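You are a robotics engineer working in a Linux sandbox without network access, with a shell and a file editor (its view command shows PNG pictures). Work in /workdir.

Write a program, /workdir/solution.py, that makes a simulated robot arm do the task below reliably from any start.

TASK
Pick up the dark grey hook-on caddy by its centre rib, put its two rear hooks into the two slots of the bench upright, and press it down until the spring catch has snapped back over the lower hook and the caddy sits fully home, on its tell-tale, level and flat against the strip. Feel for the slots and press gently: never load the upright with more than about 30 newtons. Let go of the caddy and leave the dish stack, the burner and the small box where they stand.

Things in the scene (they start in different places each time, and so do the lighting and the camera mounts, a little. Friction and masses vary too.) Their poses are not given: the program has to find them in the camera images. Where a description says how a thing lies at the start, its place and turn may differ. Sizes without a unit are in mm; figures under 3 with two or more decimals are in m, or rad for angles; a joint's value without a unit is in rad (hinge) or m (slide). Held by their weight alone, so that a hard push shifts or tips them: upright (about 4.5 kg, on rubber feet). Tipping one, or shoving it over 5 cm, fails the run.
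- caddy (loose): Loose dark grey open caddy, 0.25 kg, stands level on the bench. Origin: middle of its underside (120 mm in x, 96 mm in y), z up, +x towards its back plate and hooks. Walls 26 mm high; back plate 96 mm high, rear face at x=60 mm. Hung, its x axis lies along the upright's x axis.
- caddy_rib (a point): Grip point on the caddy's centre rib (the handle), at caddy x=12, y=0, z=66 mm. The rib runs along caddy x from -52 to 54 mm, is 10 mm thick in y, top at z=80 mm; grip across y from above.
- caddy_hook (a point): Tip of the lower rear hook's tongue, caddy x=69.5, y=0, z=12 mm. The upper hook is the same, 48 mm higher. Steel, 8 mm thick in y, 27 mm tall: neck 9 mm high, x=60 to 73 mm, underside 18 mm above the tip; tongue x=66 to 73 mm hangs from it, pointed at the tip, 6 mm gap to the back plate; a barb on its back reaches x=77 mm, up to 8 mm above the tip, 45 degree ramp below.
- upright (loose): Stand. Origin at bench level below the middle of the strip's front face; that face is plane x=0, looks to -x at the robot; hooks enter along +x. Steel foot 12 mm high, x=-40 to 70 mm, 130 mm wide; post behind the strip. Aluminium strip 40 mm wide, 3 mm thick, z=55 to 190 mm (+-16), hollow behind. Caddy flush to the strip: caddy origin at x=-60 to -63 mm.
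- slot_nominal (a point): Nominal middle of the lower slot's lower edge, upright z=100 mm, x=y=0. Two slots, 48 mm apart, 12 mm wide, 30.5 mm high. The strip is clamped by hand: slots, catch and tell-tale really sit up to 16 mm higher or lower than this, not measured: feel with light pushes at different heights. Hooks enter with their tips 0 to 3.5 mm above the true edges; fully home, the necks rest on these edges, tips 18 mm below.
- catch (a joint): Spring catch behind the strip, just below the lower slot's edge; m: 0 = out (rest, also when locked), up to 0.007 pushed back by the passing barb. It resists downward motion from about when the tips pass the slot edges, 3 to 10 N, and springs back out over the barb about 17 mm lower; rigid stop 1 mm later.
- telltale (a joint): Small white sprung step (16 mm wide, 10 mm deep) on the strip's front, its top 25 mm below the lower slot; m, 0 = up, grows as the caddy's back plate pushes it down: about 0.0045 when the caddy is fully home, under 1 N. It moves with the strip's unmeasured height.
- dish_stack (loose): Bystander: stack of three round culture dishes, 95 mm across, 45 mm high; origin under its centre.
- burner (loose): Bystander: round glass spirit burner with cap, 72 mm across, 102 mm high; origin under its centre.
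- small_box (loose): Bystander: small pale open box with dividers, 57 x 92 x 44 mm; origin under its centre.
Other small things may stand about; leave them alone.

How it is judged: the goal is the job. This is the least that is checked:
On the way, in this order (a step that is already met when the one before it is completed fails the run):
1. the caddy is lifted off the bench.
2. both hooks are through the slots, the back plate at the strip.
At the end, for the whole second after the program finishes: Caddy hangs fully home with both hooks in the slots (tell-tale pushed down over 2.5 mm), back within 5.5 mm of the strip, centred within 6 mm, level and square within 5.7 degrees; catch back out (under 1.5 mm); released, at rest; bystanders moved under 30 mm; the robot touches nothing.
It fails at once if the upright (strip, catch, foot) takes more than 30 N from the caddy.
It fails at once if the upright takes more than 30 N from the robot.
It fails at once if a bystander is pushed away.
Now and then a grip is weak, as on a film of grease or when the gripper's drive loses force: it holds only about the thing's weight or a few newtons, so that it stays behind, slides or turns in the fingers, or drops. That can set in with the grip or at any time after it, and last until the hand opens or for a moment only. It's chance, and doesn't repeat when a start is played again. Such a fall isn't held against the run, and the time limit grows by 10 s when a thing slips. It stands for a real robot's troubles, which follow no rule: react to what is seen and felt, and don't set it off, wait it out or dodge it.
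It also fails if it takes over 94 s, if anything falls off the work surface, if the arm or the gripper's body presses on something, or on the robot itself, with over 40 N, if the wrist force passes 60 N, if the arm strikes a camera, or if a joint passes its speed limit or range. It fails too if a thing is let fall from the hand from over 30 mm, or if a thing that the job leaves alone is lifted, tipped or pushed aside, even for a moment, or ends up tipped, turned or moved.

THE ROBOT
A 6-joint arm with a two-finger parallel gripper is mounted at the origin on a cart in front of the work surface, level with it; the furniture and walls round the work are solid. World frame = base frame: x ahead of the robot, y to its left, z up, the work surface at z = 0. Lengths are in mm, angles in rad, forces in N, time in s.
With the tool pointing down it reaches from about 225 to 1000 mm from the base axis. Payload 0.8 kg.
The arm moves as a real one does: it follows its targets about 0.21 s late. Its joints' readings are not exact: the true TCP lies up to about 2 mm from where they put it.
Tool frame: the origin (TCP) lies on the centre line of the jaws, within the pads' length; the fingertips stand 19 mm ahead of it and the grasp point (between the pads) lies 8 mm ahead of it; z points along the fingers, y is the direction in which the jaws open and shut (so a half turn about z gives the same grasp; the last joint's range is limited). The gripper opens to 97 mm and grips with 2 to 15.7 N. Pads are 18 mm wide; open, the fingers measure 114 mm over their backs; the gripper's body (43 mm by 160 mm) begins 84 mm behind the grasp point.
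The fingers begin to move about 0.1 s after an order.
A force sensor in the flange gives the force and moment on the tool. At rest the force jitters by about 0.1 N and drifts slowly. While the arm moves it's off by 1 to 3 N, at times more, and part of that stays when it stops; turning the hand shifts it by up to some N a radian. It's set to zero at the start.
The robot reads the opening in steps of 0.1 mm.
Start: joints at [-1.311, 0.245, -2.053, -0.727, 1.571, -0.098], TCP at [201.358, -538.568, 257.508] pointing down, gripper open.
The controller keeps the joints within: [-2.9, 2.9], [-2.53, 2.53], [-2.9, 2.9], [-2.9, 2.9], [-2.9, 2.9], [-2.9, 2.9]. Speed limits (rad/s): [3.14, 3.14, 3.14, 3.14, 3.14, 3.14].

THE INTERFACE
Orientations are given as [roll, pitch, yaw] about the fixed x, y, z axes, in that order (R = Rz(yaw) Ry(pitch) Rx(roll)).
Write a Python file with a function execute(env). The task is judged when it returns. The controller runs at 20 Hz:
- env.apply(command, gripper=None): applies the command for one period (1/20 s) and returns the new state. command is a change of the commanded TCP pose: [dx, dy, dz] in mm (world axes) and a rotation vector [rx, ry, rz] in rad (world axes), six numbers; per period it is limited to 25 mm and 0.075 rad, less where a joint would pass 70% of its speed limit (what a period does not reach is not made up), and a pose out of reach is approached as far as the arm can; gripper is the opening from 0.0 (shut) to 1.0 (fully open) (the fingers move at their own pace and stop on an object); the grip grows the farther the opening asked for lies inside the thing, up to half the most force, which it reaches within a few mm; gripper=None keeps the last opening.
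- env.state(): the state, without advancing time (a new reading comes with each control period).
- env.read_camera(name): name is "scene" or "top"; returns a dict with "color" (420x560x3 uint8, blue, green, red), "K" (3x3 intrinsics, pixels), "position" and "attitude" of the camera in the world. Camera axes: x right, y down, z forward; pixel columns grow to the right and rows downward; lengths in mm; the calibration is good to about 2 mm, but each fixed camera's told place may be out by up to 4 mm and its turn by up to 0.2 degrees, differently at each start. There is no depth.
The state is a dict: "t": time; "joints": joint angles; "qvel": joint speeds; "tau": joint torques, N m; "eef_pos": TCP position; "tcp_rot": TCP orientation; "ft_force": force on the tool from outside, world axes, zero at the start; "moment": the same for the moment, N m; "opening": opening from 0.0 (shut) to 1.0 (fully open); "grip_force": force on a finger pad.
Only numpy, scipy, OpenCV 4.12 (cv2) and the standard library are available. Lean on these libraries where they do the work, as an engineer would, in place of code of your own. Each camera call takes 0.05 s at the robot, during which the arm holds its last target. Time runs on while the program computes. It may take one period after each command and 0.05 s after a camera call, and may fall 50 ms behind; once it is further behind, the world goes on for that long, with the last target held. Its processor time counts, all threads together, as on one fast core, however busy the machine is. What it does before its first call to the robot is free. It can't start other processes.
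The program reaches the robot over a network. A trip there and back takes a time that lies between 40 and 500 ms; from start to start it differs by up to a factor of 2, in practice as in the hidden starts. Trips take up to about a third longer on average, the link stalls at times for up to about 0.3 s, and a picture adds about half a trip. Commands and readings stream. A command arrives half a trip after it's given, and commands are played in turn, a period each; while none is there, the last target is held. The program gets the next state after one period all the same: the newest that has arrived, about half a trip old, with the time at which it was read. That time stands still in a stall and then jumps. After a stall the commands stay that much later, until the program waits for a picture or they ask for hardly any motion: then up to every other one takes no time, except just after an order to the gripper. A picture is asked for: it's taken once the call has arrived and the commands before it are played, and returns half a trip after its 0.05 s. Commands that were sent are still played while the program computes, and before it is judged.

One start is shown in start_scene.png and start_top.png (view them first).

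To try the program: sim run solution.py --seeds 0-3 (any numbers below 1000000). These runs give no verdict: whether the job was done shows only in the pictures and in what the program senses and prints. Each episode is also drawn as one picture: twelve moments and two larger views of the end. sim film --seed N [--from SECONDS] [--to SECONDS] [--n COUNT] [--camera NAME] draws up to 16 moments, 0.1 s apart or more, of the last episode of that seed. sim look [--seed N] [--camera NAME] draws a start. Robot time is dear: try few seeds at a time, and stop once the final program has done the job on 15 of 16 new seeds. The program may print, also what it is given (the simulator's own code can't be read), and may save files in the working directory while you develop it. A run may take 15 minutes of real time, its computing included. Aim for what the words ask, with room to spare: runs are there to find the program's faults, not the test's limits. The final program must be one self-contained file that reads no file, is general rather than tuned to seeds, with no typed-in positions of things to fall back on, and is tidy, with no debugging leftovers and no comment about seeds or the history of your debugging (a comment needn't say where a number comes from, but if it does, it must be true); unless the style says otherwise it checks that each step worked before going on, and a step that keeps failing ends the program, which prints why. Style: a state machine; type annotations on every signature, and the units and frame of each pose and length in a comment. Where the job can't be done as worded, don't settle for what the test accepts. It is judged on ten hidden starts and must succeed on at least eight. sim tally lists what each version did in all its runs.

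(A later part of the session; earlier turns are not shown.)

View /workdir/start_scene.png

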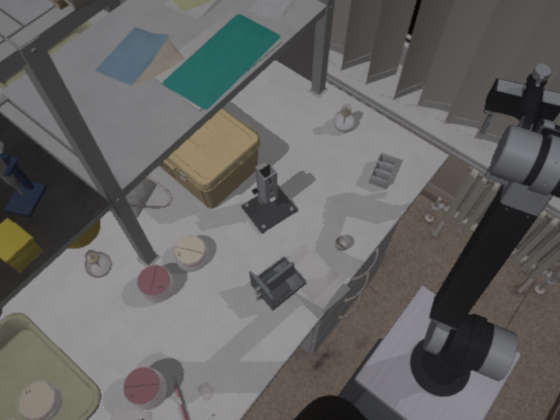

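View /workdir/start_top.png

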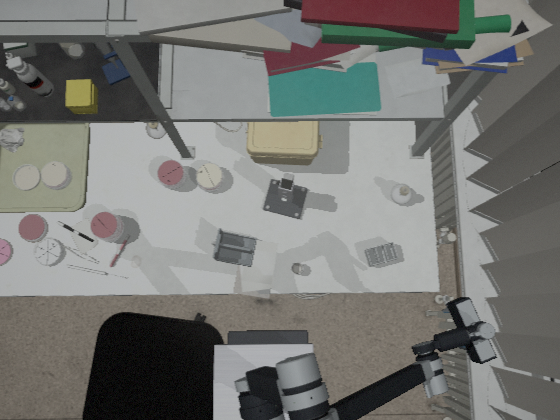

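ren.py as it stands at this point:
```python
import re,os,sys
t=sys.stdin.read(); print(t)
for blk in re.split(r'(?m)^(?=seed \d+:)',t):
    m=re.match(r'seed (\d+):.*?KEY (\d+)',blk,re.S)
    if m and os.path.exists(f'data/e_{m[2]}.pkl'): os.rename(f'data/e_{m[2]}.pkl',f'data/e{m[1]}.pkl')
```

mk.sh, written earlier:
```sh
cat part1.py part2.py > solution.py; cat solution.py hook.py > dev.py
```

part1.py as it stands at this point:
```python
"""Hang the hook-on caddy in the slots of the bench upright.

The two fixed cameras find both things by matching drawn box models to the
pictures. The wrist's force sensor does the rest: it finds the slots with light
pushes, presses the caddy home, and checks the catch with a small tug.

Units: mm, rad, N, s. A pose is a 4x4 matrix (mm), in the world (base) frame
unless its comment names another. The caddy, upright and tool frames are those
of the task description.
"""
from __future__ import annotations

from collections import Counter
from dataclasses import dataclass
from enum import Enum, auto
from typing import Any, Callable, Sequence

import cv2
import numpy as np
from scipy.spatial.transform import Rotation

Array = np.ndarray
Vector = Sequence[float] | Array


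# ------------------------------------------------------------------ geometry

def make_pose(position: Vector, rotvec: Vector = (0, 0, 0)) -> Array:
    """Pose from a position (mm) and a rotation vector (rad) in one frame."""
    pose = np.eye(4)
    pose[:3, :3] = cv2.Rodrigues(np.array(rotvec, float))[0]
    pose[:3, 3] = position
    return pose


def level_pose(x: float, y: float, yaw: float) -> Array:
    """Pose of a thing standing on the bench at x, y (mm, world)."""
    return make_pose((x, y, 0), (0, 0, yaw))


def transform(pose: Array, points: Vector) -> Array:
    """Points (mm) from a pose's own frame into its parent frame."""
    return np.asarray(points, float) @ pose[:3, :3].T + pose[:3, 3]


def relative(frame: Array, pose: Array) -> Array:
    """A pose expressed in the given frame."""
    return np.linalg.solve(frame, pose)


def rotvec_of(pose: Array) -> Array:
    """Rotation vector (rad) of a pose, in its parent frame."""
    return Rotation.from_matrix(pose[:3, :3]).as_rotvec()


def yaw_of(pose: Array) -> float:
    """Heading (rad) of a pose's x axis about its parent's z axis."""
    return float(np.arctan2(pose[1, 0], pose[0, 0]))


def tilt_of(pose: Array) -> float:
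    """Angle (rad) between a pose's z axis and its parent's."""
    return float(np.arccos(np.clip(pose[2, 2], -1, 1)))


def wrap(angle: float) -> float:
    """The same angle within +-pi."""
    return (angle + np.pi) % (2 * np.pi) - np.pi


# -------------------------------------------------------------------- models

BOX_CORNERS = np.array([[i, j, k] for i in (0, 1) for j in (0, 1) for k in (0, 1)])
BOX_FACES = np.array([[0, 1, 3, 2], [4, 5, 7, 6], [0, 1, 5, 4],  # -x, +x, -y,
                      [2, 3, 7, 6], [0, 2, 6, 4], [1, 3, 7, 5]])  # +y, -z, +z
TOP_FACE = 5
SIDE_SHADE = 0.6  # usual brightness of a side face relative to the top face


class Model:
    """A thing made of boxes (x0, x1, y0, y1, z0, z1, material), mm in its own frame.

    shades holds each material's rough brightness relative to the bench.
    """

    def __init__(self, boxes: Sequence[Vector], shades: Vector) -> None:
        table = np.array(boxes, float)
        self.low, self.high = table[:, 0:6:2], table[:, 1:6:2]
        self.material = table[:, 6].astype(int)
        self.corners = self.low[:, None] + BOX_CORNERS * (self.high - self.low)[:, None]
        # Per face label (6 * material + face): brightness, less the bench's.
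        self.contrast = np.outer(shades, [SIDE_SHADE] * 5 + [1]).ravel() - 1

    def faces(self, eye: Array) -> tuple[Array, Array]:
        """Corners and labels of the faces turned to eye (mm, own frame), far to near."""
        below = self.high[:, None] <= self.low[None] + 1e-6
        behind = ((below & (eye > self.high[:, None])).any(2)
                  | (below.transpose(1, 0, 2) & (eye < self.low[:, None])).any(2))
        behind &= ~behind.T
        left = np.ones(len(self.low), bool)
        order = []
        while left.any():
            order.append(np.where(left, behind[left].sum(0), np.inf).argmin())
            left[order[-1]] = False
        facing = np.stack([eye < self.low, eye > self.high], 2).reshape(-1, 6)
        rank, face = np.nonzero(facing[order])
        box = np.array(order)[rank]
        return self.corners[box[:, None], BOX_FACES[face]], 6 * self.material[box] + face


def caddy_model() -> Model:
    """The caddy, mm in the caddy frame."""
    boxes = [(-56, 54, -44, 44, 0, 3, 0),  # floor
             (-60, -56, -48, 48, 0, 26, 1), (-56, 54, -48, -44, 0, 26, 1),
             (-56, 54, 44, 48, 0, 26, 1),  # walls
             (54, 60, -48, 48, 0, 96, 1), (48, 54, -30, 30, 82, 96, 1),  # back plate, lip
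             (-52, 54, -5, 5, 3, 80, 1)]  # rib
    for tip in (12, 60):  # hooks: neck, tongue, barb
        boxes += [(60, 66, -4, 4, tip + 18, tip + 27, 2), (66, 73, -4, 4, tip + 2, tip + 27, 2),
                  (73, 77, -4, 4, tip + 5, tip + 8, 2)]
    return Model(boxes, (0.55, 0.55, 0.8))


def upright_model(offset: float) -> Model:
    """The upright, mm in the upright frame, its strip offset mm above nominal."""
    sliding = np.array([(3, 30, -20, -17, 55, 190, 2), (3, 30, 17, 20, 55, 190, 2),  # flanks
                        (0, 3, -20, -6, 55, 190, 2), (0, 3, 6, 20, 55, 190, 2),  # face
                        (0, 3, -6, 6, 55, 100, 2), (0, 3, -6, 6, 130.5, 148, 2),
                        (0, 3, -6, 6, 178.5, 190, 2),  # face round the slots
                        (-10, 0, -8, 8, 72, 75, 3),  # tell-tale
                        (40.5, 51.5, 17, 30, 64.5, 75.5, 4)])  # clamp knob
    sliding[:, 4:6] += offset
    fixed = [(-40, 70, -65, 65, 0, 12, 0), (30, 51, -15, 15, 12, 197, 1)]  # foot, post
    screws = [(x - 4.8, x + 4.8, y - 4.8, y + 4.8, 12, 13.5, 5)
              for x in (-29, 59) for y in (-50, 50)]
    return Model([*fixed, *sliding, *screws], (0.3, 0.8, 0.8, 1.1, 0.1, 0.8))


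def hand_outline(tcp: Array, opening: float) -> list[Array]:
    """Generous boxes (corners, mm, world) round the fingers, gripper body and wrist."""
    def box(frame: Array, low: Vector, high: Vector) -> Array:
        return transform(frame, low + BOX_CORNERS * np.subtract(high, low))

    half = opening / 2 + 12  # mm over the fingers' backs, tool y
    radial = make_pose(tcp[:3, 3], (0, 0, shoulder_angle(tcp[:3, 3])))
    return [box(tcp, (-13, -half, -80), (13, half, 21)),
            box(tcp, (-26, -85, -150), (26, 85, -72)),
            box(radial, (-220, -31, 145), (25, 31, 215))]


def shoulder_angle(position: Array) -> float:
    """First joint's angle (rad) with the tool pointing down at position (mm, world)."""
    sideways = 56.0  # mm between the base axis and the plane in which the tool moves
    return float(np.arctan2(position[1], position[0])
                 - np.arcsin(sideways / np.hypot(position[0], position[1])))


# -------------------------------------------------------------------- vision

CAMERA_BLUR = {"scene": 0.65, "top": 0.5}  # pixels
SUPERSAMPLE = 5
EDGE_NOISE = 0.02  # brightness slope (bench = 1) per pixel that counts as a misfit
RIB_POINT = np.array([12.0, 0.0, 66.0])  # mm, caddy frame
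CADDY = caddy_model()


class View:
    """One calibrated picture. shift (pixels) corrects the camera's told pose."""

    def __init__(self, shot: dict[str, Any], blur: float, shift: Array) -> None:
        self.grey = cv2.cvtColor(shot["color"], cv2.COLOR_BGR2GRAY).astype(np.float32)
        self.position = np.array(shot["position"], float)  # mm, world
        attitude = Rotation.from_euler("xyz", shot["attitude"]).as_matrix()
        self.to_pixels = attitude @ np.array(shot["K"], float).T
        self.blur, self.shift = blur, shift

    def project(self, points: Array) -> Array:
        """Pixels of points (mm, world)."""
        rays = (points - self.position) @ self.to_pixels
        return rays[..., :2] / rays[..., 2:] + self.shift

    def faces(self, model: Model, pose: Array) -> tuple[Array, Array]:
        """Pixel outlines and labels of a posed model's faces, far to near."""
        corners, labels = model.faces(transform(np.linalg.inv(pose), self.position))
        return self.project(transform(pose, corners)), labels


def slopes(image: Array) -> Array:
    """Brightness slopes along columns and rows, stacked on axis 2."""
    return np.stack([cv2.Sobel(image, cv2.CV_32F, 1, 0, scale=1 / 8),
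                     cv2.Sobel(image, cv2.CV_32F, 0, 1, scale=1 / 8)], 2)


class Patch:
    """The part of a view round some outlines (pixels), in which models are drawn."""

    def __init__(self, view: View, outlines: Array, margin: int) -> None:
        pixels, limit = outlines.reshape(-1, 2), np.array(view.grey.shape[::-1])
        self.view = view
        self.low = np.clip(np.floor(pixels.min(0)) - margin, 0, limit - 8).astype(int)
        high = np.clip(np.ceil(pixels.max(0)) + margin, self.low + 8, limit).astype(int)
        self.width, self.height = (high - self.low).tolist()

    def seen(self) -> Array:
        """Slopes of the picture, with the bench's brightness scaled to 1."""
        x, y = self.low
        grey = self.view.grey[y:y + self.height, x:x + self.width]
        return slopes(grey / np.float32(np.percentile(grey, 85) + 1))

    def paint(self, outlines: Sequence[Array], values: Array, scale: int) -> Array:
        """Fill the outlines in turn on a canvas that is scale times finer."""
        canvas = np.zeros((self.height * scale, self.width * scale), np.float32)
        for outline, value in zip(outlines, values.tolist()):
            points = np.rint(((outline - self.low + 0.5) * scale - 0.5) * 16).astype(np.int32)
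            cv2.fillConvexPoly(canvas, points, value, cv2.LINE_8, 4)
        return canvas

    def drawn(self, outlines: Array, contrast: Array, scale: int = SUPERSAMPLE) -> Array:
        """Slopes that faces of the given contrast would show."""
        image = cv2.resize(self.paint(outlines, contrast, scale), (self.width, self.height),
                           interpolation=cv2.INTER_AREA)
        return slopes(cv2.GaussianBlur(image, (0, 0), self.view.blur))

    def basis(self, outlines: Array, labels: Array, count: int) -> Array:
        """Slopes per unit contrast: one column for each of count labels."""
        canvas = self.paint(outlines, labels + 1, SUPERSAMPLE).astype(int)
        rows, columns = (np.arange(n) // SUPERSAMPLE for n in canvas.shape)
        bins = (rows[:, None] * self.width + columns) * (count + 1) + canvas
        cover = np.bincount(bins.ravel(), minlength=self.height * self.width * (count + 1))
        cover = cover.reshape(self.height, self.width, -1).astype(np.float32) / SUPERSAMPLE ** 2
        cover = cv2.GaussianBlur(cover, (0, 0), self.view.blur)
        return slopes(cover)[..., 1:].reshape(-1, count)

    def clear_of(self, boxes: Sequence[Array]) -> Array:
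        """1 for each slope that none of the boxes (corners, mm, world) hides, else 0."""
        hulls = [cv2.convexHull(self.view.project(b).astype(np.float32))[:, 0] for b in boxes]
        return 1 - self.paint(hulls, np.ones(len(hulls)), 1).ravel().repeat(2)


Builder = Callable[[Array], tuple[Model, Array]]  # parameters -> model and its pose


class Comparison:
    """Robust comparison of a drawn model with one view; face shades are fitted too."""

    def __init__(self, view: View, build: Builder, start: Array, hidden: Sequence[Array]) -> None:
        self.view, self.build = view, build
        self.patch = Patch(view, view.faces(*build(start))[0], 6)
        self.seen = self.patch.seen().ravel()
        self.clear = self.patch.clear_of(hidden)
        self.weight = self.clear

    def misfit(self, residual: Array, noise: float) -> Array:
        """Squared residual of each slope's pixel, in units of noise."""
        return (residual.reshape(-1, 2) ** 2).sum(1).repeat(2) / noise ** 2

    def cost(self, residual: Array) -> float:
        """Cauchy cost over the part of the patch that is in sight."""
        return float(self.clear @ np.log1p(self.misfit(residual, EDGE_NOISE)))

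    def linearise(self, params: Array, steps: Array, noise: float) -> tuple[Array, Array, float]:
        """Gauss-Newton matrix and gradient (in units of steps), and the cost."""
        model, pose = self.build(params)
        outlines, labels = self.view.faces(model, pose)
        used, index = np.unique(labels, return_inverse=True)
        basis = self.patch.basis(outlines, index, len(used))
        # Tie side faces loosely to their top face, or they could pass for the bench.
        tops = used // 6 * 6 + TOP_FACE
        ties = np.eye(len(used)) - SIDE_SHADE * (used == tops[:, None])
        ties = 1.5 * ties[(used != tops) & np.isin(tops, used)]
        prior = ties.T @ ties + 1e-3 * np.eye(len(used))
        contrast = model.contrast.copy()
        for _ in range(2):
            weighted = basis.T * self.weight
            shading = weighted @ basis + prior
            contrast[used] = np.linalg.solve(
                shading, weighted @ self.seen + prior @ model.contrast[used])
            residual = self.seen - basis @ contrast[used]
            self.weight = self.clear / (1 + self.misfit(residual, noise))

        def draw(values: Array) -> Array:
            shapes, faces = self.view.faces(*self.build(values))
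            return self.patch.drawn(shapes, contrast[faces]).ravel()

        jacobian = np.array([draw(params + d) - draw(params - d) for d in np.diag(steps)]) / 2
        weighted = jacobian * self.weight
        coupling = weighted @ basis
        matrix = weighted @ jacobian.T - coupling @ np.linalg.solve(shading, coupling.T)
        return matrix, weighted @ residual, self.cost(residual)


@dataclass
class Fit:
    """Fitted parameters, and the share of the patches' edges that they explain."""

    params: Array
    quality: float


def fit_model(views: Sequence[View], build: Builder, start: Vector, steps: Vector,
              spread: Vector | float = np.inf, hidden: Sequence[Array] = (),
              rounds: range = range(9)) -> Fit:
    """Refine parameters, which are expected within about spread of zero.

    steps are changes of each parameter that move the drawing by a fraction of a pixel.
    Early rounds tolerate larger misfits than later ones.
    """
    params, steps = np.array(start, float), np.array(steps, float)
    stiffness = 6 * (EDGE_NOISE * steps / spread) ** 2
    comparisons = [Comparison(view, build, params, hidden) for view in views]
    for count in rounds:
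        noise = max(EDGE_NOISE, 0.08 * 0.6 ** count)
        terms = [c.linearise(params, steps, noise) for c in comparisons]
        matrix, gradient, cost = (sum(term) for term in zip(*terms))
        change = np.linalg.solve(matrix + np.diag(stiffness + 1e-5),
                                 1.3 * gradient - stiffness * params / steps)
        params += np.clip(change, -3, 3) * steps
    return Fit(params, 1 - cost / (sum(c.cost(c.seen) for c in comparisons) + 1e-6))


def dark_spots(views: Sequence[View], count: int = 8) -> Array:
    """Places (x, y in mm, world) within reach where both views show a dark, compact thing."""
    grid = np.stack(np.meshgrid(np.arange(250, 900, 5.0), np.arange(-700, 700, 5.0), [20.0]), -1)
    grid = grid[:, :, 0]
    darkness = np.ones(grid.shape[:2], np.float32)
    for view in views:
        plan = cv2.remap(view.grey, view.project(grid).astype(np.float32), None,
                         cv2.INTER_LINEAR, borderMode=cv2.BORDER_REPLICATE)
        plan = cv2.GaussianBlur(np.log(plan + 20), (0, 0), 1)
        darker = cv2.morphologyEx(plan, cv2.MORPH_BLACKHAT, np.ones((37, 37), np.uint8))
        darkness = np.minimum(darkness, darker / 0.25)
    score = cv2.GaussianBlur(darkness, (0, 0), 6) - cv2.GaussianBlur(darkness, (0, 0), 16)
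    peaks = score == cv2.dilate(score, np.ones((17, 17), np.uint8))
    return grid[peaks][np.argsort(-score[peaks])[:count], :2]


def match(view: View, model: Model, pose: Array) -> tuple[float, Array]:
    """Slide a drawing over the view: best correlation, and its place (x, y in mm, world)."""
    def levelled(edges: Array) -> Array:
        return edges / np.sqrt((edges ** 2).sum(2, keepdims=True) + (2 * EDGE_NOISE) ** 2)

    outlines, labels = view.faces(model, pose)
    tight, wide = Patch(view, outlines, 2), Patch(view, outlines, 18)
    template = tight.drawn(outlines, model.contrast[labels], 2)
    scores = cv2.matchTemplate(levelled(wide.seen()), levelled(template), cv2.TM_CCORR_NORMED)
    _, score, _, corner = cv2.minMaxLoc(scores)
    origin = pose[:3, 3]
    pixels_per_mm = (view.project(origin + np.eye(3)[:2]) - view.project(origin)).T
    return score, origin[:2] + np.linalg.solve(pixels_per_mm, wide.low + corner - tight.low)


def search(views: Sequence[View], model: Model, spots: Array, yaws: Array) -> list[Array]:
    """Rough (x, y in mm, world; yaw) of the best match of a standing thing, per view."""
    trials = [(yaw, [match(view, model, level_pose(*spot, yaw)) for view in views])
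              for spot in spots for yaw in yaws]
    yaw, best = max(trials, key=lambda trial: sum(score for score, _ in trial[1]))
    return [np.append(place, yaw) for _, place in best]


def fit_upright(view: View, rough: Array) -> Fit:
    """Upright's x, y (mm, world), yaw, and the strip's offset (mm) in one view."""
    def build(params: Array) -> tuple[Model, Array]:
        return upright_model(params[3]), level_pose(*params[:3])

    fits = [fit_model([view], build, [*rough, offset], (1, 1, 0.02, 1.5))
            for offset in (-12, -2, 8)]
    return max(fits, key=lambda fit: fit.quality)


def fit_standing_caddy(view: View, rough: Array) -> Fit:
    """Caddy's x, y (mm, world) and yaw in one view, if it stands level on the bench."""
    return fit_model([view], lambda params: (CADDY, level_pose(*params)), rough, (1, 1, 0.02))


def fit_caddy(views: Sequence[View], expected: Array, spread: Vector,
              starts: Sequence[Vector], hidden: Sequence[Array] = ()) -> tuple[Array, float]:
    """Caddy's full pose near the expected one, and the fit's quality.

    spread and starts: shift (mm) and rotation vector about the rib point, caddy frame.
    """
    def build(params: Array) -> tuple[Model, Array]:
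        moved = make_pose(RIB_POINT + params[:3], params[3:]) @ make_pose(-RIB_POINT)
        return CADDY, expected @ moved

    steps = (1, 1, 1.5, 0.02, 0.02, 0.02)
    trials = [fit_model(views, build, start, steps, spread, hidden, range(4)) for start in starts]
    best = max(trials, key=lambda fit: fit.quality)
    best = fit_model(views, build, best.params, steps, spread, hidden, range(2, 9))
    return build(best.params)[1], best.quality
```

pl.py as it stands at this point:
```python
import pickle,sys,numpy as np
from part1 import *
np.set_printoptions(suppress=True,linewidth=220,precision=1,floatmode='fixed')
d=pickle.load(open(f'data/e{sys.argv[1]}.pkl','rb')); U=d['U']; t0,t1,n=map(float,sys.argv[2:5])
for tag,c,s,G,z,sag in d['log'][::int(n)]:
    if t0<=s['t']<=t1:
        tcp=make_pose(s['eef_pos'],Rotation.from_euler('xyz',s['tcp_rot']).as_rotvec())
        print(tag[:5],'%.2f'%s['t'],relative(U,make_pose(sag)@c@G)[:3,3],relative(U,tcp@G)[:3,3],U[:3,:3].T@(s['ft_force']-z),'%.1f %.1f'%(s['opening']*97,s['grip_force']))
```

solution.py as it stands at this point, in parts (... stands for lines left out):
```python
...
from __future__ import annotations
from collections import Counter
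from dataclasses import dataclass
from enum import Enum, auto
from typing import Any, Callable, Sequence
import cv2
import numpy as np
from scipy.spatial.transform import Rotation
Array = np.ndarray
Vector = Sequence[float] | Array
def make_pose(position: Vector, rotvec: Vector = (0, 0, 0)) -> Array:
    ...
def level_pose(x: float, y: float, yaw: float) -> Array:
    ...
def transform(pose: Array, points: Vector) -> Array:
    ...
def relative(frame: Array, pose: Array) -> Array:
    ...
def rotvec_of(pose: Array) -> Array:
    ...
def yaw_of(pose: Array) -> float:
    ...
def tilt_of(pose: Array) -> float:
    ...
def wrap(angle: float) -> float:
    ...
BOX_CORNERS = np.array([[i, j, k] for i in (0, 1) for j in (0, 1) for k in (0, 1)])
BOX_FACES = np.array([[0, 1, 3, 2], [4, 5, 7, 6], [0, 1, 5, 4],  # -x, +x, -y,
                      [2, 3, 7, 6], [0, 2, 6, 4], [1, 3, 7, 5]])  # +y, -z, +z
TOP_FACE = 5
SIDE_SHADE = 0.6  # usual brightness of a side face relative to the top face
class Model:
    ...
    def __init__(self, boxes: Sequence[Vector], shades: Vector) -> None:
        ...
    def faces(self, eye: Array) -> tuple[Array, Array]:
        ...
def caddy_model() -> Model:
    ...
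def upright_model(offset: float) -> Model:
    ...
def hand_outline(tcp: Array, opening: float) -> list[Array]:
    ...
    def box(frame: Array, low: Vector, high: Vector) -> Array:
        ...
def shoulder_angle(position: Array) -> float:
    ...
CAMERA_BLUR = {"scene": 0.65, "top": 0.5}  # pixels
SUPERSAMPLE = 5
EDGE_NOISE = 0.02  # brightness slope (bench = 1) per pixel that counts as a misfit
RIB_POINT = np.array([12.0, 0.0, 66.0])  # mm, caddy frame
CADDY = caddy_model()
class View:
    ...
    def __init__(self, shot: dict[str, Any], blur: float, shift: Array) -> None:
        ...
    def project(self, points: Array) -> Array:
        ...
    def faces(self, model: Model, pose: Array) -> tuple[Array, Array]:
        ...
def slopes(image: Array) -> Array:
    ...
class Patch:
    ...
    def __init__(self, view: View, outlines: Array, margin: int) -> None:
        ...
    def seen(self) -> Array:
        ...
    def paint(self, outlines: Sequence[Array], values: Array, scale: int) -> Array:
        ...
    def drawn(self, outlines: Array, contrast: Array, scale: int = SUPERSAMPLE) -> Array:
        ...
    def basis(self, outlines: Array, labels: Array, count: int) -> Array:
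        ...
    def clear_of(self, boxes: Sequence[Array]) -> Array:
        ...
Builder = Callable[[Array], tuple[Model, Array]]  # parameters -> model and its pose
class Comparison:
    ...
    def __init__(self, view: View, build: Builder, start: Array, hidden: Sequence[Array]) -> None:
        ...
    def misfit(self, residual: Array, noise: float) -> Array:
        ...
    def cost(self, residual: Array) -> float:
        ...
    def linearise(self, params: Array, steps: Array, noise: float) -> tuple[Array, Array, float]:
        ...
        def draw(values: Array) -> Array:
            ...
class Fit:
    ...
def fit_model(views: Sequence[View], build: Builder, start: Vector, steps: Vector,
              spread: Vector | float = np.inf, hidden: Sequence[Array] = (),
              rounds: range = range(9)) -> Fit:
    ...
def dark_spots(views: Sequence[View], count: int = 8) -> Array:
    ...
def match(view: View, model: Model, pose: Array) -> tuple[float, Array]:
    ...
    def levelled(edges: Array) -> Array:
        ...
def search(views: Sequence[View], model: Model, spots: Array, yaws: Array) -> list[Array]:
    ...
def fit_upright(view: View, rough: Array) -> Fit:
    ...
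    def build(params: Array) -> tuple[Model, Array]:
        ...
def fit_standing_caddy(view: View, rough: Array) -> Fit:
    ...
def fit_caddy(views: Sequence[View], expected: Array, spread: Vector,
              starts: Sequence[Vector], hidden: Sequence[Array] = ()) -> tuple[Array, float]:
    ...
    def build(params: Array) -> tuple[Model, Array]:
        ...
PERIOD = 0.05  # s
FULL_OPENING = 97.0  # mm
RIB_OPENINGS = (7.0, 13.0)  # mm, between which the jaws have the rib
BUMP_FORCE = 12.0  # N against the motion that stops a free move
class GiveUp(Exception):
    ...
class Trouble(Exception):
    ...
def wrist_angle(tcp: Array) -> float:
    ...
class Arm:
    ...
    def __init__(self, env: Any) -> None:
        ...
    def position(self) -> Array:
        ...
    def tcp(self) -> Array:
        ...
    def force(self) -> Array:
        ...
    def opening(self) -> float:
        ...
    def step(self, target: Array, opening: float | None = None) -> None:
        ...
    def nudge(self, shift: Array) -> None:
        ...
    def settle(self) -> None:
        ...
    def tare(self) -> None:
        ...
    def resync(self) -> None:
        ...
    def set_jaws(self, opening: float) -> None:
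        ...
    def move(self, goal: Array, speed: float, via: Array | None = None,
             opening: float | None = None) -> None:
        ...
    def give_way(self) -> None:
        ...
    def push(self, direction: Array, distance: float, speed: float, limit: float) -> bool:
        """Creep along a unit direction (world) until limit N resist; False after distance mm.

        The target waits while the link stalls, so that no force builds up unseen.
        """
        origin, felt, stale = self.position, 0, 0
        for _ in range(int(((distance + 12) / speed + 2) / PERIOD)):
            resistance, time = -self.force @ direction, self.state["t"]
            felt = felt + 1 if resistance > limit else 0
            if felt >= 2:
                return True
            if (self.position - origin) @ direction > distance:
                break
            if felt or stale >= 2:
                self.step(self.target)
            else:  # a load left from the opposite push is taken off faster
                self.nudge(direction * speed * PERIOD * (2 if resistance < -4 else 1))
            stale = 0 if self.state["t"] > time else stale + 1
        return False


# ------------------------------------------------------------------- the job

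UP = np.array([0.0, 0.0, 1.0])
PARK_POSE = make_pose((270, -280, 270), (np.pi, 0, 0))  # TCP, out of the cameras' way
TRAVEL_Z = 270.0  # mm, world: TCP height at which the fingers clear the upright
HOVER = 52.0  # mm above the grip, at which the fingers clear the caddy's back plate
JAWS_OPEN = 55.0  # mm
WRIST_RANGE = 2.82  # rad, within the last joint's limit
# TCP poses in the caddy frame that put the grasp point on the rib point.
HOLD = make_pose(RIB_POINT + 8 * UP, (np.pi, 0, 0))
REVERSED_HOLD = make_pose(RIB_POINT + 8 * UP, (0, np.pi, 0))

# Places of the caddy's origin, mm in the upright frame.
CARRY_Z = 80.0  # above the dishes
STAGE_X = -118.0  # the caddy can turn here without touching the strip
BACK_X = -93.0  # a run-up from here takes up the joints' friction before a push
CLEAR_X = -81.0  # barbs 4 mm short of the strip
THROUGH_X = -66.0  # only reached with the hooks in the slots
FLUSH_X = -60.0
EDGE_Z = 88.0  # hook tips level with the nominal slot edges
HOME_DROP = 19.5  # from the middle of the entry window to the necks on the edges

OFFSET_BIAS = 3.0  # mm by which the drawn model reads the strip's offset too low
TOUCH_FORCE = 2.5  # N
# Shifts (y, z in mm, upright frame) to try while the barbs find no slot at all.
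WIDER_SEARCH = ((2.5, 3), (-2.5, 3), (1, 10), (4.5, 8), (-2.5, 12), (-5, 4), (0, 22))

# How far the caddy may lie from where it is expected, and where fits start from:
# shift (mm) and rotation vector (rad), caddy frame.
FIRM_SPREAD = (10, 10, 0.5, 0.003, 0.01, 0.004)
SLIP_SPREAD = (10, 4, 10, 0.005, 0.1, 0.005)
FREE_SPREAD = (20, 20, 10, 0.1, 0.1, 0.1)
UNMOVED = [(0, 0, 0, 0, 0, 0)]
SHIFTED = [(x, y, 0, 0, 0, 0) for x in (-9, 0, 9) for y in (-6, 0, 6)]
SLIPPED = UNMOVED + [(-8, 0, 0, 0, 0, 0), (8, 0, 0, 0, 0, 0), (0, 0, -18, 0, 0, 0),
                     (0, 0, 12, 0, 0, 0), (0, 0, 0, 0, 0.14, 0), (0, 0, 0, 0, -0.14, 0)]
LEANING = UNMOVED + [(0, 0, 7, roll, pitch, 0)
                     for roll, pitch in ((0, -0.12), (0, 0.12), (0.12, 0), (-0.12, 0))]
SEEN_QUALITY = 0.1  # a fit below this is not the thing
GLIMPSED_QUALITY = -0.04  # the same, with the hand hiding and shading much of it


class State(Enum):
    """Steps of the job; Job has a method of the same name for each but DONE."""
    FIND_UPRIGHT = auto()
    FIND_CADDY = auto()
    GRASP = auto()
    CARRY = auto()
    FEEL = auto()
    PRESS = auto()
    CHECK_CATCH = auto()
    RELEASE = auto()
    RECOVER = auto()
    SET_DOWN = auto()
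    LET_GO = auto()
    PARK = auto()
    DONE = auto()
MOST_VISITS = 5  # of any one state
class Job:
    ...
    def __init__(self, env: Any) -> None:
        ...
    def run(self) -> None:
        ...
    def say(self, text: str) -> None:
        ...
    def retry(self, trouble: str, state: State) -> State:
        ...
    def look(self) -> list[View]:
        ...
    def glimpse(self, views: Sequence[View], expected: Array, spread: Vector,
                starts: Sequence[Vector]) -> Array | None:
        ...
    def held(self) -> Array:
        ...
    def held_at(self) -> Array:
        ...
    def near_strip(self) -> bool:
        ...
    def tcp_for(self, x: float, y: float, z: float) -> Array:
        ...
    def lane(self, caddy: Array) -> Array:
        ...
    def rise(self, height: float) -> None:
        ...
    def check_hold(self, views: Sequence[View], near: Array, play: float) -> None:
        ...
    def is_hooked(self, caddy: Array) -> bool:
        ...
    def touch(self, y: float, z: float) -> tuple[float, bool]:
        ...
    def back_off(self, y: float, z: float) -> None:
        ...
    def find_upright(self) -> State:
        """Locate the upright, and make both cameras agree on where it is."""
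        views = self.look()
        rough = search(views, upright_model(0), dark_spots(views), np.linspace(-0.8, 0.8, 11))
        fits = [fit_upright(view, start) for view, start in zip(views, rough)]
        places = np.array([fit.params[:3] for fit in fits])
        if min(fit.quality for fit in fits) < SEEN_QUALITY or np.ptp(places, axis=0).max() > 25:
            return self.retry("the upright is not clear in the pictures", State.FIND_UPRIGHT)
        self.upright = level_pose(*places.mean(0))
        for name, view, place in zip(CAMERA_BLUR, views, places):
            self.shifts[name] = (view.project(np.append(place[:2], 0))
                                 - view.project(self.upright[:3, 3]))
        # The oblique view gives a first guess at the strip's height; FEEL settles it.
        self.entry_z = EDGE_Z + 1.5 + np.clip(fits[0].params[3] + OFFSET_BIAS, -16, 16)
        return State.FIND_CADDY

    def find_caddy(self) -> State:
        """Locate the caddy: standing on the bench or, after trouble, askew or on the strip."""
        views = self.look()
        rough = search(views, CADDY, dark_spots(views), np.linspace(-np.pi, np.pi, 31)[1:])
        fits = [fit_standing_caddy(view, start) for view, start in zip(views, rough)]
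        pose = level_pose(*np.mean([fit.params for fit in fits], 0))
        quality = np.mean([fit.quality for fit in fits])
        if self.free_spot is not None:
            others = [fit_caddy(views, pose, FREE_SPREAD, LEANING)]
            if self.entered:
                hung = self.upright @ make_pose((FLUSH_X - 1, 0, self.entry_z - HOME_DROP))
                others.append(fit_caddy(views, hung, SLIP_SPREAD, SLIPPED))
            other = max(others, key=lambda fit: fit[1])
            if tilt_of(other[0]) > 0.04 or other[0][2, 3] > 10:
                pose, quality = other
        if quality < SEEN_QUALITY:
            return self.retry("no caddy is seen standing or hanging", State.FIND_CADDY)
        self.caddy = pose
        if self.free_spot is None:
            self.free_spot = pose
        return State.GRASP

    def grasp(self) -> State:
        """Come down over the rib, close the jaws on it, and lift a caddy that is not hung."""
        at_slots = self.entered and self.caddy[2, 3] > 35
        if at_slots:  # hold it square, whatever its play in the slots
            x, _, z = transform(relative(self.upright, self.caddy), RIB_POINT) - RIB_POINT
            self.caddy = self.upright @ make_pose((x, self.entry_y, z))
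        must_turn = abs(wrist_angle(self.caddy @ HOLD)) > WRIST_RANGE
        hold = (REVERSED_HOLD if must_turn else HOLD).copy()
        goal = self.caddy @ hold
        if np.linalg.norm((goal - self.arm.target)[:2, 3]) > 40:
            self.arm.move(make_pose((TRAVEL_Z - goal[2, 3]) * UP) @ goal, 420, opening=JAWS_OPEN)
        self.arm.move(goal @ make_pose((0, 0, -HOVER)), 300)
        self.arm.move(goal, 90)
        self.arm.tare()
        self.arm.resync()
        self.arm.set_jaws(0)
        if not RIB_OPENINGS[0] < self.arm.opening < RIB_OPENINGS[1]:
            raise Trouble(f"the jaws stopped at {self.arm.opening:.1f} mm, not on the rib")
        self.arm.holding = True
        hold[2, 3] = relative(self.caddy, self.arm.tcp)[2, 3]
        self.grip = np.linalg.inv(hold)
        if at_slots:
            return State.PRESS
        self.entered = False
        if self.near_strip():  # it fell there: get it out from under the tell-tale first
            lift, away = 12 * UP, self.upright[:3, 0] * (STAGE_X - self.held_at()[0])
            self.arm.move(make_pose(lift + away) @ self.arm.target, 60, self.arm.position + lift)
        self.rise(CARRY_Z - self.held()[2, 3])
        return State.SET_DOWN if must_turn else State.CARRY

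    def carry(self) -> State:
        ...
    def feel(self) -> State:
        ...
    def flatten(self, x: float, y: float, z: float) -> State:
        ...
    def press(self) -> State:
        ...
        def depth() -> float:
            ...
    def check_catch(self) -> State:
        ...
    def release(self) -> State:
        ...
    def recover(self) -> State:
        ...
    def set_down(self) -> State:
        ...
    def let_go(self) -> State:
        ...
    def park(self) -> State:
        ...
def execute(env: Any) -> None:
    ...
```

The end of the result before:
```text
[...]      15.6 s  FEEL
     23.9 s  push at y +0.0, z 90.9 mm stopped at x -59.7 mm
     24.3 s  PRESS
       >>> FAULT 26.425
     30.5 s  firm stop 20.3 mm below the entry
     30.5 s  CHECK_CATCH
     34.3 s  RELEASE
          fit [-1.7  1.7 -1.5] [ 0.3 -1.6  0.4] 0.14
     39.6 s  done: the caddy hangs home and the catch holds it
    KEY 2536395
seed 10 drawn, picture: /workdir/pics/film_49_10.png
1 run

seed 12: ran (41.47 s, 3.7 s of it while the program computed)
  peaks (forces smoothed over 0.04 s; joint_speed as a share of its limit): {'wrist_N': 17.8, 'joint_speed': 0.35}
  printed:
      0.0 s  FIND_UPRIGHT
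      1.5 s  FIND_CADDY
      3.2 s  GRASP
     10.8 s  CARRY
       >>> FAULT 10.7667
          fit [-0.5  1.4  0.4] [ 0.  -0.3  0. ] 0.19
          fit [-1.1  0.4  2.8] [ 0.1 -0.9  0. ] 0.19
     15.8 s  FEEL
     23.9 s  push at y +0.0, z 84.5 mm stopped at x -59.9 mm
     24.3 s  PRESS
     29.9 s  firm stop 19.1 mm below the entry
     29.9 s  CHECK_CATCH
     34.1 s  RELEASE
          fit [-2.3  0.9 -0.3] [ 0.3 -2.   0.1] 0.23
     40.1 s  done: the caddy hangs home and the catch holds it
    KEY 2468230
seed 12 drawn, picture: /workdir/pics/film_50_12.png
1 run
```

```bash
cd /workdir; python3 pl.py 9 27 33 12; sim film --seed 8 --from 16.8 --to 18.3 --n 12; python3 - <<'E'
from part1 import *
import pickle
row=[]
d=pickle.load(open(f'data/e8.pkl','rb'))
for i,p in enumerate(d['pics'][-2:]):
    v=View(p[1],.5,d['shifts'][p[0]]); x,y=v.project(transform(d['U'],(-60,0,50))).astype(int); c=p[1]['color'][y-70:y+70,x-70:x+70]
    row.append(cv2.resize(((c/c.max())**.7*255).astype(np.uint8),None,fx=5,fy=5,interpolation=cv2.INTER_CUBIC))
cv2.imwrite('z.png',np.hstack(row))
E
```

View /workdir/z.png

```text
PRESS 27.58 [-61.7   0.0  96.3] [-59.7  -0.2  95.5] [-7.8  0.5  2.3] 10.0 7.9
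PRESS 28.18 [-61.7   0.0  93.6] [-59.6  -0.3  95.5] [-8.2  0.6  0.3] 10.0 7.9
PRESS 28.77 [-61.7   0.0  90.9] [-59.5  -1.0  93.7] [-9.3  0.2  2.5] 10.0 7.9
PRESS 29.37 [-61.7   0.0  88.2] [-59.4  -1.7  91.9] [-12.5   0.8   7.9] 10.0 7.9
PRESS 29.98 [-61.7   0.0  85.5] [-59.4  -2.1  89.5] [-13.5   0.3   9.1] 10.0 7.9
PRESS 30.58 [-61.7   0.0  82.8] [-59.8  -1.5  85.6] [-8.6 -0.9  2.3] 10.0 7.8
PRESS 31.18 [-61.7   0.0  80.2] [-60.4  -1.1  82.3] [-8.0 -0.6 -1.5] 10.0 7.9
PRESS 31.78 [-61.7   0.0  78.1] [-59.8  -1.3  80.3] [-7.5  0.2  0.2] 10.0 7.9
PRESS 32.38 [-61.7   0.0  76.0] [-59.4  -1.7  78.7] [-8.1  0.1  2.3] 10.0 7.9
PRESS 32.98 [-61.7   0.0  73.9] [-58.8  -2.0  77.3] [-10.1   1.7   7.9] 10.0 7.9
picture: /workdir/pics/part_0_8.png
```

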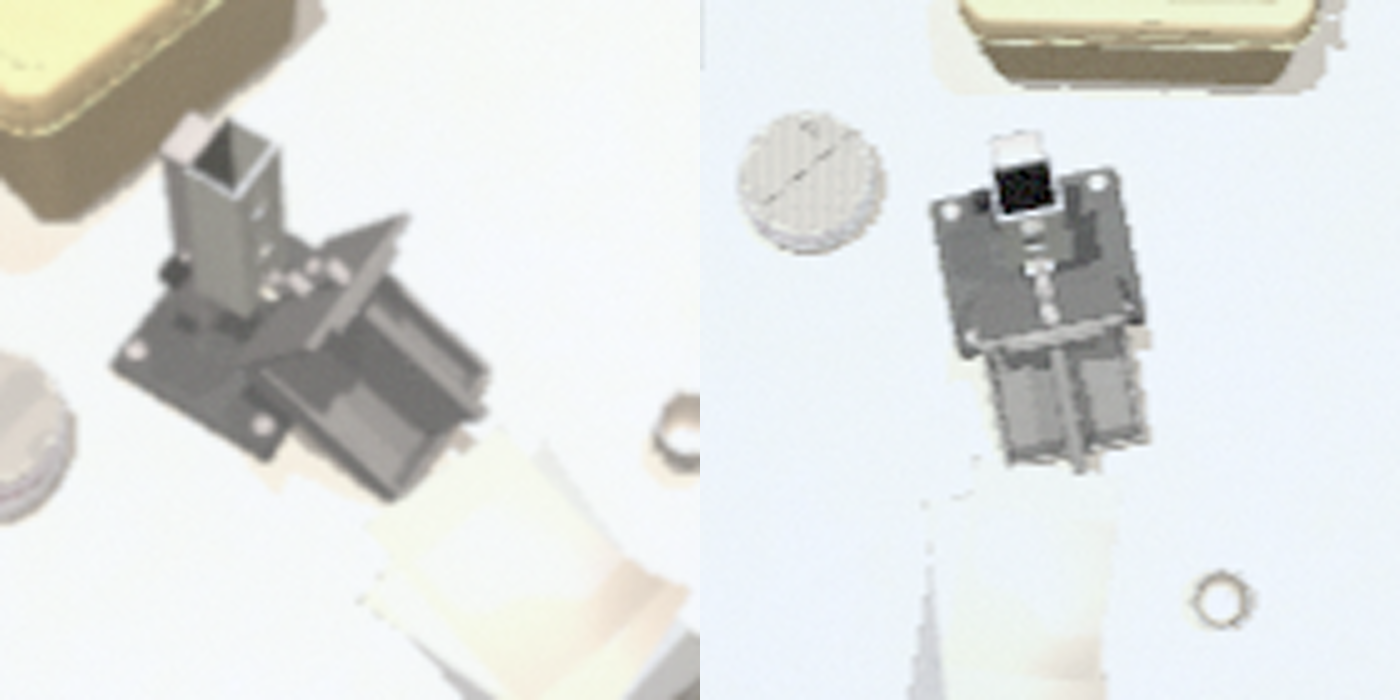

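```bash
cd /workdir; python3 - <<'E'
def rep(a,b):
    global s
    assert s.count(a)==1,a
    s=s.replace(a,b)
s=open('part1.py').read()
a=s.index("def search("); b=s.index("def fit_caddy(")
s=s[:a]+'''def search(views: Sequence[View], model: Model, poses: Sequence[Array]) -> list[Array]:
    """The pose that matches best when slid over the bench, as each view places it."""
    trials = [[match(view, model, pose) for view in views] for pose in poses]
    best = max(trials, key=lambda matches: sum(score for score, _ in matches))
    return [pose for _, pose in best]


def standing_poses(views: Sequence[View], yaws: Array) -> list[Array]:
    """Level poses at each dark spot, with each of the yaws."""
    return [level_pose(*spot, yaw) for spot in dark_spots(views) for yaw in yaws]


def leaning_poses(upright: Array) -> list[Array]:
    """Poses of a fallen caddy: front edge on the bench, back on the foot or the strip."""
    edge = np.array([-60.0, 0.0, 0.0])  # mm, caddy frame
    return [upright @ level_pose(-128, 0, yaw) @ make_pose((0, 0, 0), (0, -pitch, 0))
            @ make_pose(-edge)
            for yaw in np.linspace(-0.45, 0.45, 7) for pitch in np.linspace(0.12, 0.92, 9)]


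def fit_upright(view: View, rough: Array) -> Fit:
    """Upright's x, y (mm, world), yaw, and the strip's offset (mm), from a rough pose."""
    def build(params: Array) -> tuple[Model, Array]:
        return upright_model(params[3]), level_pose(*params[:3])

    fits = [fit_model([view], build, [*rough[:2, 3], yaw_of(rough), offset], (1, 1, 0.02, 1.5))
            for offset in (-12, -2, 8)]
    return max(fits, key=lambda fit: fit.quality)


def fit_standing_caddy(view: View, rough: Array) -> Fit:
    """Caddy's x, y (mm, world) and yaw, from a rough pose, if it stands level on the bench."""
    return fit_model([view], lambda params: (CADDY, level_pose(*params)),
                     [*rough[:2, 3], yaw_of(rough)], (1, 1, 0.02))


'''+s[b:]
rep('best correlation, and its place (x, y in mm, world)."""','the best correlation, and the pose it has there."""')
rep('''    return score, origin[:2] + np.linalg.solve(pixels_per_mm, wide.low + corner - tight.low)
''','''    slide = np.linalg.solve(pixels_per_mm, wide.low + corner - tight.low)
    return score, level_pose(*slide, 0) @ pose
''')
open('part1.py','w').write(s)
s=open('part2.py').read()
rep("dark_spots(views), np.linspace(-0.8, 0.8, 11))","standing_poses(views, np.linspace(-0.8, 0.8, 11)))")
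rep("dark_spots(views), np.linspace(-np.pi, np.pi, 31)[1:])","standing_poses(views, np.arange(30) * np.pi / 15))")
rep('''            others = [fit_caddy(views, pose, FREE_SPREAD, LEANING)]
''','''            leaning = search(views, CADDY, leaning_poses(self.upright))[0]
            others = [fit_caddy(views, near, FREE_SPREAD, ASKEW) for near in (pose, leaning)]
''')
rep('''LEANING = UNMOVED + [(0, 0, 7, roll, pitch, 0)
                     for roll, pitch in ((0, -0.12), (0, 0.12), (0.12, 0), (-0.12, 0))]''','''ASKEW = UNMOVED + [(0, 0, 8, roll, pitch, 0)
                   for roll, pitch in ((0, -0.14), (0, 0.14), (0.14, 0), (-0.14, 0))]''')
rep("self.entered and self.caddy[2, 3] > 35","self.entered and self.caddy[2, 3] > 40 and tilt_of(self.caddy) < 0.2")
open('part2.py','w').write(s)
E
sh mk.sh; cat > t9.py <<'E'
from solution import *
import pickle,sys
np.set_printoptions(suppress=True,precision=2)
d=pickle.load(open(f'data/e{sys.argv[1]}.pkl','rb')); U=d['U']
V=[View(p[1],CAMERA_BLUR[p[0]],d['shifts'][p[0]]) for p in d['pics'][-2:]]
R=search(V,CADDY,leaning_poses(U))
for r in R:
    print(relative(U,r)[:3,3],rotvec_of(relative(U,r))); T,q=fit_caddy(V,r,FREE_SPREAD,ASKEW); print('  ',relative(U,T)[:3,3],rotvec_of(relative(U,T))*57.3,q,transform(T,[(-60,48,0),(-60,-48,0)])[:,2])
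E
python3 t9.py 8
cat > fault.py <<'E'

def FAULT(cur,j,g):
    t=j.arm.state['t']
    if g is not None and g>0.3 and 'on' in cur: cur['done']=1
    if cur.get('done'): return g
    if 'on' not in cur and j.arm.holding and TRIG(cur,j): cur['on']=t; print('   >>> FAULT',t)
    if 'on' in cur:
        if t-cur['on']>DUR: cur['done']=1; return 0.0
        return OPEN(t-cur['on'])/97
    return g
E
cat > mkf.sh <<'E'
cat dev.py fault.py > $1.py; echo "TRIG=lambda cur,j: $2
DUR=$3; OPEN=lambda t: $4" >> $1.py
E
sh mkf.sh fa "cur['tag']=='FEEL' and j.held_at()[0]>-80" 0.5 16
sh mkf.sh fb "cur['tag']=='CARRY'" 99 "9.7+min(t,3)*0.5"
sim run fa.py --seeds 8 | python3 ren.py; sim run fb.py --seeds 13 | python3 ren.py; python3 pl.py 13 9 18 5
```

```text
[-60.67   2.4   29.81] [ 0.   -0.52 -0.  ]
   [-57.86  -0.37  27.82] [  0.05 -32.39  -0.09] 0.2076656245110976 [-4.26 -4.38]
[-58.83   0.    29.81] [ 0.   -0.52 -0.  ]
   [-57.82  -0.45  27.68] [  0.03 -32.37  -0.05] 0.20808643030796026 [-4.4  -4.47]
seed 8: ran (75.2 s, 7.38 s of it while the program computed)
  peaks (forces smoothed over 0.04 s; joint_speed as a share of its limit): {'wrist_N': 15.82, 'joint_speed': 0.34}
  printed:
      0.0 s  FIND_UPRIGHT
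      1.3 s  FIND_CADDY
      2.7 s  GRASP
      9.7 s  CARRY
          fit [ 0.5 -0.  -0. ] [-0.  -0.3  0.2] 0.08
          fit [-0.5  0.2  0.2] [-0.1 -0.4  0.2] 0.08
     14.2 s  FEEL
       >>> FAULT 16.4583
     17.4 s  the caddy slid out of the jaws
     17.4 s  PARK
     21.4 s  FIND_CADDY
          fit [-1.4 -0.6 14.3] [-1.4 10.5 -0.6] -0.02
          fit [-1.5 -2.6 -2.5] [ 2.2 -2.5  3.8] 0.2
     23.9 s  GRASP
     32.1 s  CARRY
          fit [ 3.5 -2.   0. ] [-0.  -0.5  0. ] 0.08
          fit [-1.2  1.3  3.6] [ 0.  -0.7  0.1] 0.08
     37.1 s  FEEL
     42.2 s  push at y +0.0, z 100.5 mm stopped at x -71.7 mm
          fit [-2.   1.6  4.4] [-0.  -1.2  0.3] 0.07
     58.5 s  push at y +0.0, z 98.0 mm stopped at x -58.5 mm
     58.9 s  PRESS
     65.1 s  firm stop 21.6 mm below the entry
     65.1 s  CHECK_CATCH
     68.6 s  RELEASE
          fit [-1.1  1.1  1.5] [-0.1 -1.2  0.1] 0.19
     73.8 s  done: the caddy hangs home and the catch holds it
    KEY 2400952
seed 8 drawn, picture: /workdir/pics/film_51_8.png
1 run

seed 13: ran (64.63 s, 7.33 s of it while the program computed)
  peaks (forces smoothed over 0.04 s; joint_speed as a share of its limit): {'wrist_N': 17.71, 'joint_speed': 0.35}
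  printed:
      0.0 s  FIND_UPRIGHT
      1.2 s  FIND_CADDY
      2.5 s  GRASP
      9.5 s  CARRY
       >>> FAULT 9.5167
          fit [-0.7  3.3  0. ] [ 0.1 -0.9 -0. ] -0.17
     13.1 s  the caddy is not seen square in the jaws
     13.1 s  RECOVER
     13.8 s  SET_DOWN
     21.2 s  LET_GO
          fit [-1.6  5.4  0. ] [ 0.1 -0.5 -0.1] -0.11
     25.0 s  the caddy is not where it was let go
     25.0 s  PARK
     28.9 s  FIND_CADDY
          fit [ 0.2 -0.7 -3.5] [ 0.1 -0.2  0. ] 0.38
          fit [1.6 0.4 6.7] [ 6.7  0.8 -0. ] -0.13
     31.4 s  GRASP
     37.0 s  CARRY
          fit [-0.7  0.6  0. ] [ 0.  -0.2  0.2] 0.15
          fit [-1.3  0.5  2.5] [ 0.3 -0.9  0.2] 0.16
     41.2 s  FEEL
     49.2 s  push at y +0.0, z 75.9 mm stopped at x -59.9 mm
     49.7 s  PRESS
     55.0 s  firm stop 19.3 mm below the entry
     55.0 s  CHECK_CATCH
     58.1 s  RELEASE
          fit [-1.8  0.9 -1.3] [ 0.3 -2.1  0.6] 0.24
     63.2 s  done: the caddy hangs home and the catch holds it
    KEY 2649672
seed 13 drawn, picture: /workdir/pics/film_52_13.png
1 run

GRASP 9.07 [-149.9  126.7   16.0] [-149.9  126.8   -0.0] [ 0.2 -0.5 -1.1] 10.0 7.8
GRASP 9.32 [-149.9  126.7   56.8] [-154.3  125.0    9.3] [-0.4 -0.9 -5.1] 10.0 7.8
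CARRY 9.57 [-149.9  126.7   80.1] [-156.9  123.9   43.0] [-0.1  0.2 -3.5] 10.0 7.8
CARRY 9.82 [-150.7  122.9   80.0] [-155.2  124.6   71.0] [-0.5  0.2 -2.8] 10.0 7.8
CARRY 10.07 [-148.3  103.7   79.5] [-152.8  124.1   77.7] [-0.8  0.5 -3.3] 10.0 7.1
CARRY 10.32 [-137.9   63.1   78.1] [-147.0  109.8   79.6] [-2.4 -0.4 -3.1] 10.0 2.9
CARRY 10.57 [-123.5   17.1   76.5] [-136.7   73.9   79.2] [-2.4  0.2  0.5] 10.1 0.0
CARRY 10.82 [-118.0    0.6   75.9] [-122.5   29.7   78.8] [-3.0  0.9 -0.5] 10.3 0.0
CARRY 11.07 [-118.0    0.6   75.9] [-115.5    6.0   79.3] [-3.8  0.3 -0.5] 10.4 0.0
CARRY 11.32 [-118.0    0.6   75.9] [-116.9    1.7   77.2] [-3.0  0.4 -0.4] 10.4 0.0
CARRY 11.55 [-118.0    0.6   75.9] [-117.6    0.8   76.1] [-3.6 -0.1 -0.4] 10.5 0.0
CARRY 11.82 [-118.0    0.6   75.9] [-117.8    0.5   75.9] [-3.2 -0.2 -0.5] 10.6 0.0
RECOV 13.34 [-117.9    0.5   75.9] [-117.8    0.5   75.8] [-3.3 -0.1 -0.2] 10.9 0.0
RECOV 13.51 [-117.9    0.5   75.9] [-117.8    0.5   75.8] [-3.1 -0.4 -0.4] 11.1 0.0
SET_D 13.88 [-118.3    1.7   75.9] [-117.8    0.5   75.8] [-3.2 -0.4 -0.5] 11.1 0.0
SET_D 14.12 [-127.1   34.9   77.1] [-117.8    0.5   75.8] [-3.3 -0.4 -0.5] 11.1 0.0
SET_D 14.37 [-139.5   83.1   78.7] [-121.4   15.5   75.8] [-1.3 -0.5 -0.6] 11.1 0.0
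SET_D 14.62 [-147.4  115.4   79.7] [-135.7   57.0   75.1] [ 0.1 -1.2 -0.9] 11.1 0.0
SET_D 14.87 [-149.9  126.1   80.0] [-146.7   96.3   76.9] [-2.0 -0.4 -1.1] 11.1 0.0
SET_D 15.12 [-150.1  127.0   75.9] [-152.0  117.3   77.4] [-0.1 -0.3 -0.8] 11.1 0.0
SET_D 15.38 [-150.1  127.0   45.7] [-153.1  122.8   76.5] [-0.2 -0.2  0.1] 11.1 0.0
SET_D 15.62 [-150.1  127.0   25.0] [-145.7  127.6   60.9] [ 0.2 -1.2 -0.4] 11.1 0.0
SET_D 15.88 [-150.1  127.0   25.0] [-146.3  127.5   33.4] [-0.6  0.1 -0.5] 11.1 0.0
SET_D 16.12 [-150.1  127.0   25.0] [-148.4  127.2   26.2] [ 0.7 -0.3 -0.1] 11.1 0.2
SET_D 16.38 [-150.1  127.0   25.0] [-149.1  127.4   25.6] [0.8 0.2 0.6] 11.1 0.4
SET_D 16.62 [-150.1  127.0   25.0] [-149.7  127.3   25.2] [0.8 0.5 0.7] 11.1 0.5
SET_D 16.88 [-150.1  127.0   25.0] [-149.9  127.2   25.0] [1.3 0.7 0.8] 11.1 0.5
SET_D 17.12 [-150.1  127.0   24.0] [-149.9  127.2   24.9] [-0.0 -0.1 -0.2] 11.1 0.5
SET_D 17.38 [-150.1  127.0   19.0] [-150.0  127.1   23.8] [-0.5  0.4 -0.2] 11.1 0.5
SET_D 17.62 [-150.1  127.0   14.0] [-150.2  127.0   19.3] [-0.6 -0.5  0.0] 11.1 0.5
SET_D 17.87 [-150.1  127.0    9.0] [-150.2  127.1   14.6] [-1.5 -0.3  0.2] 11.1 0.5
```

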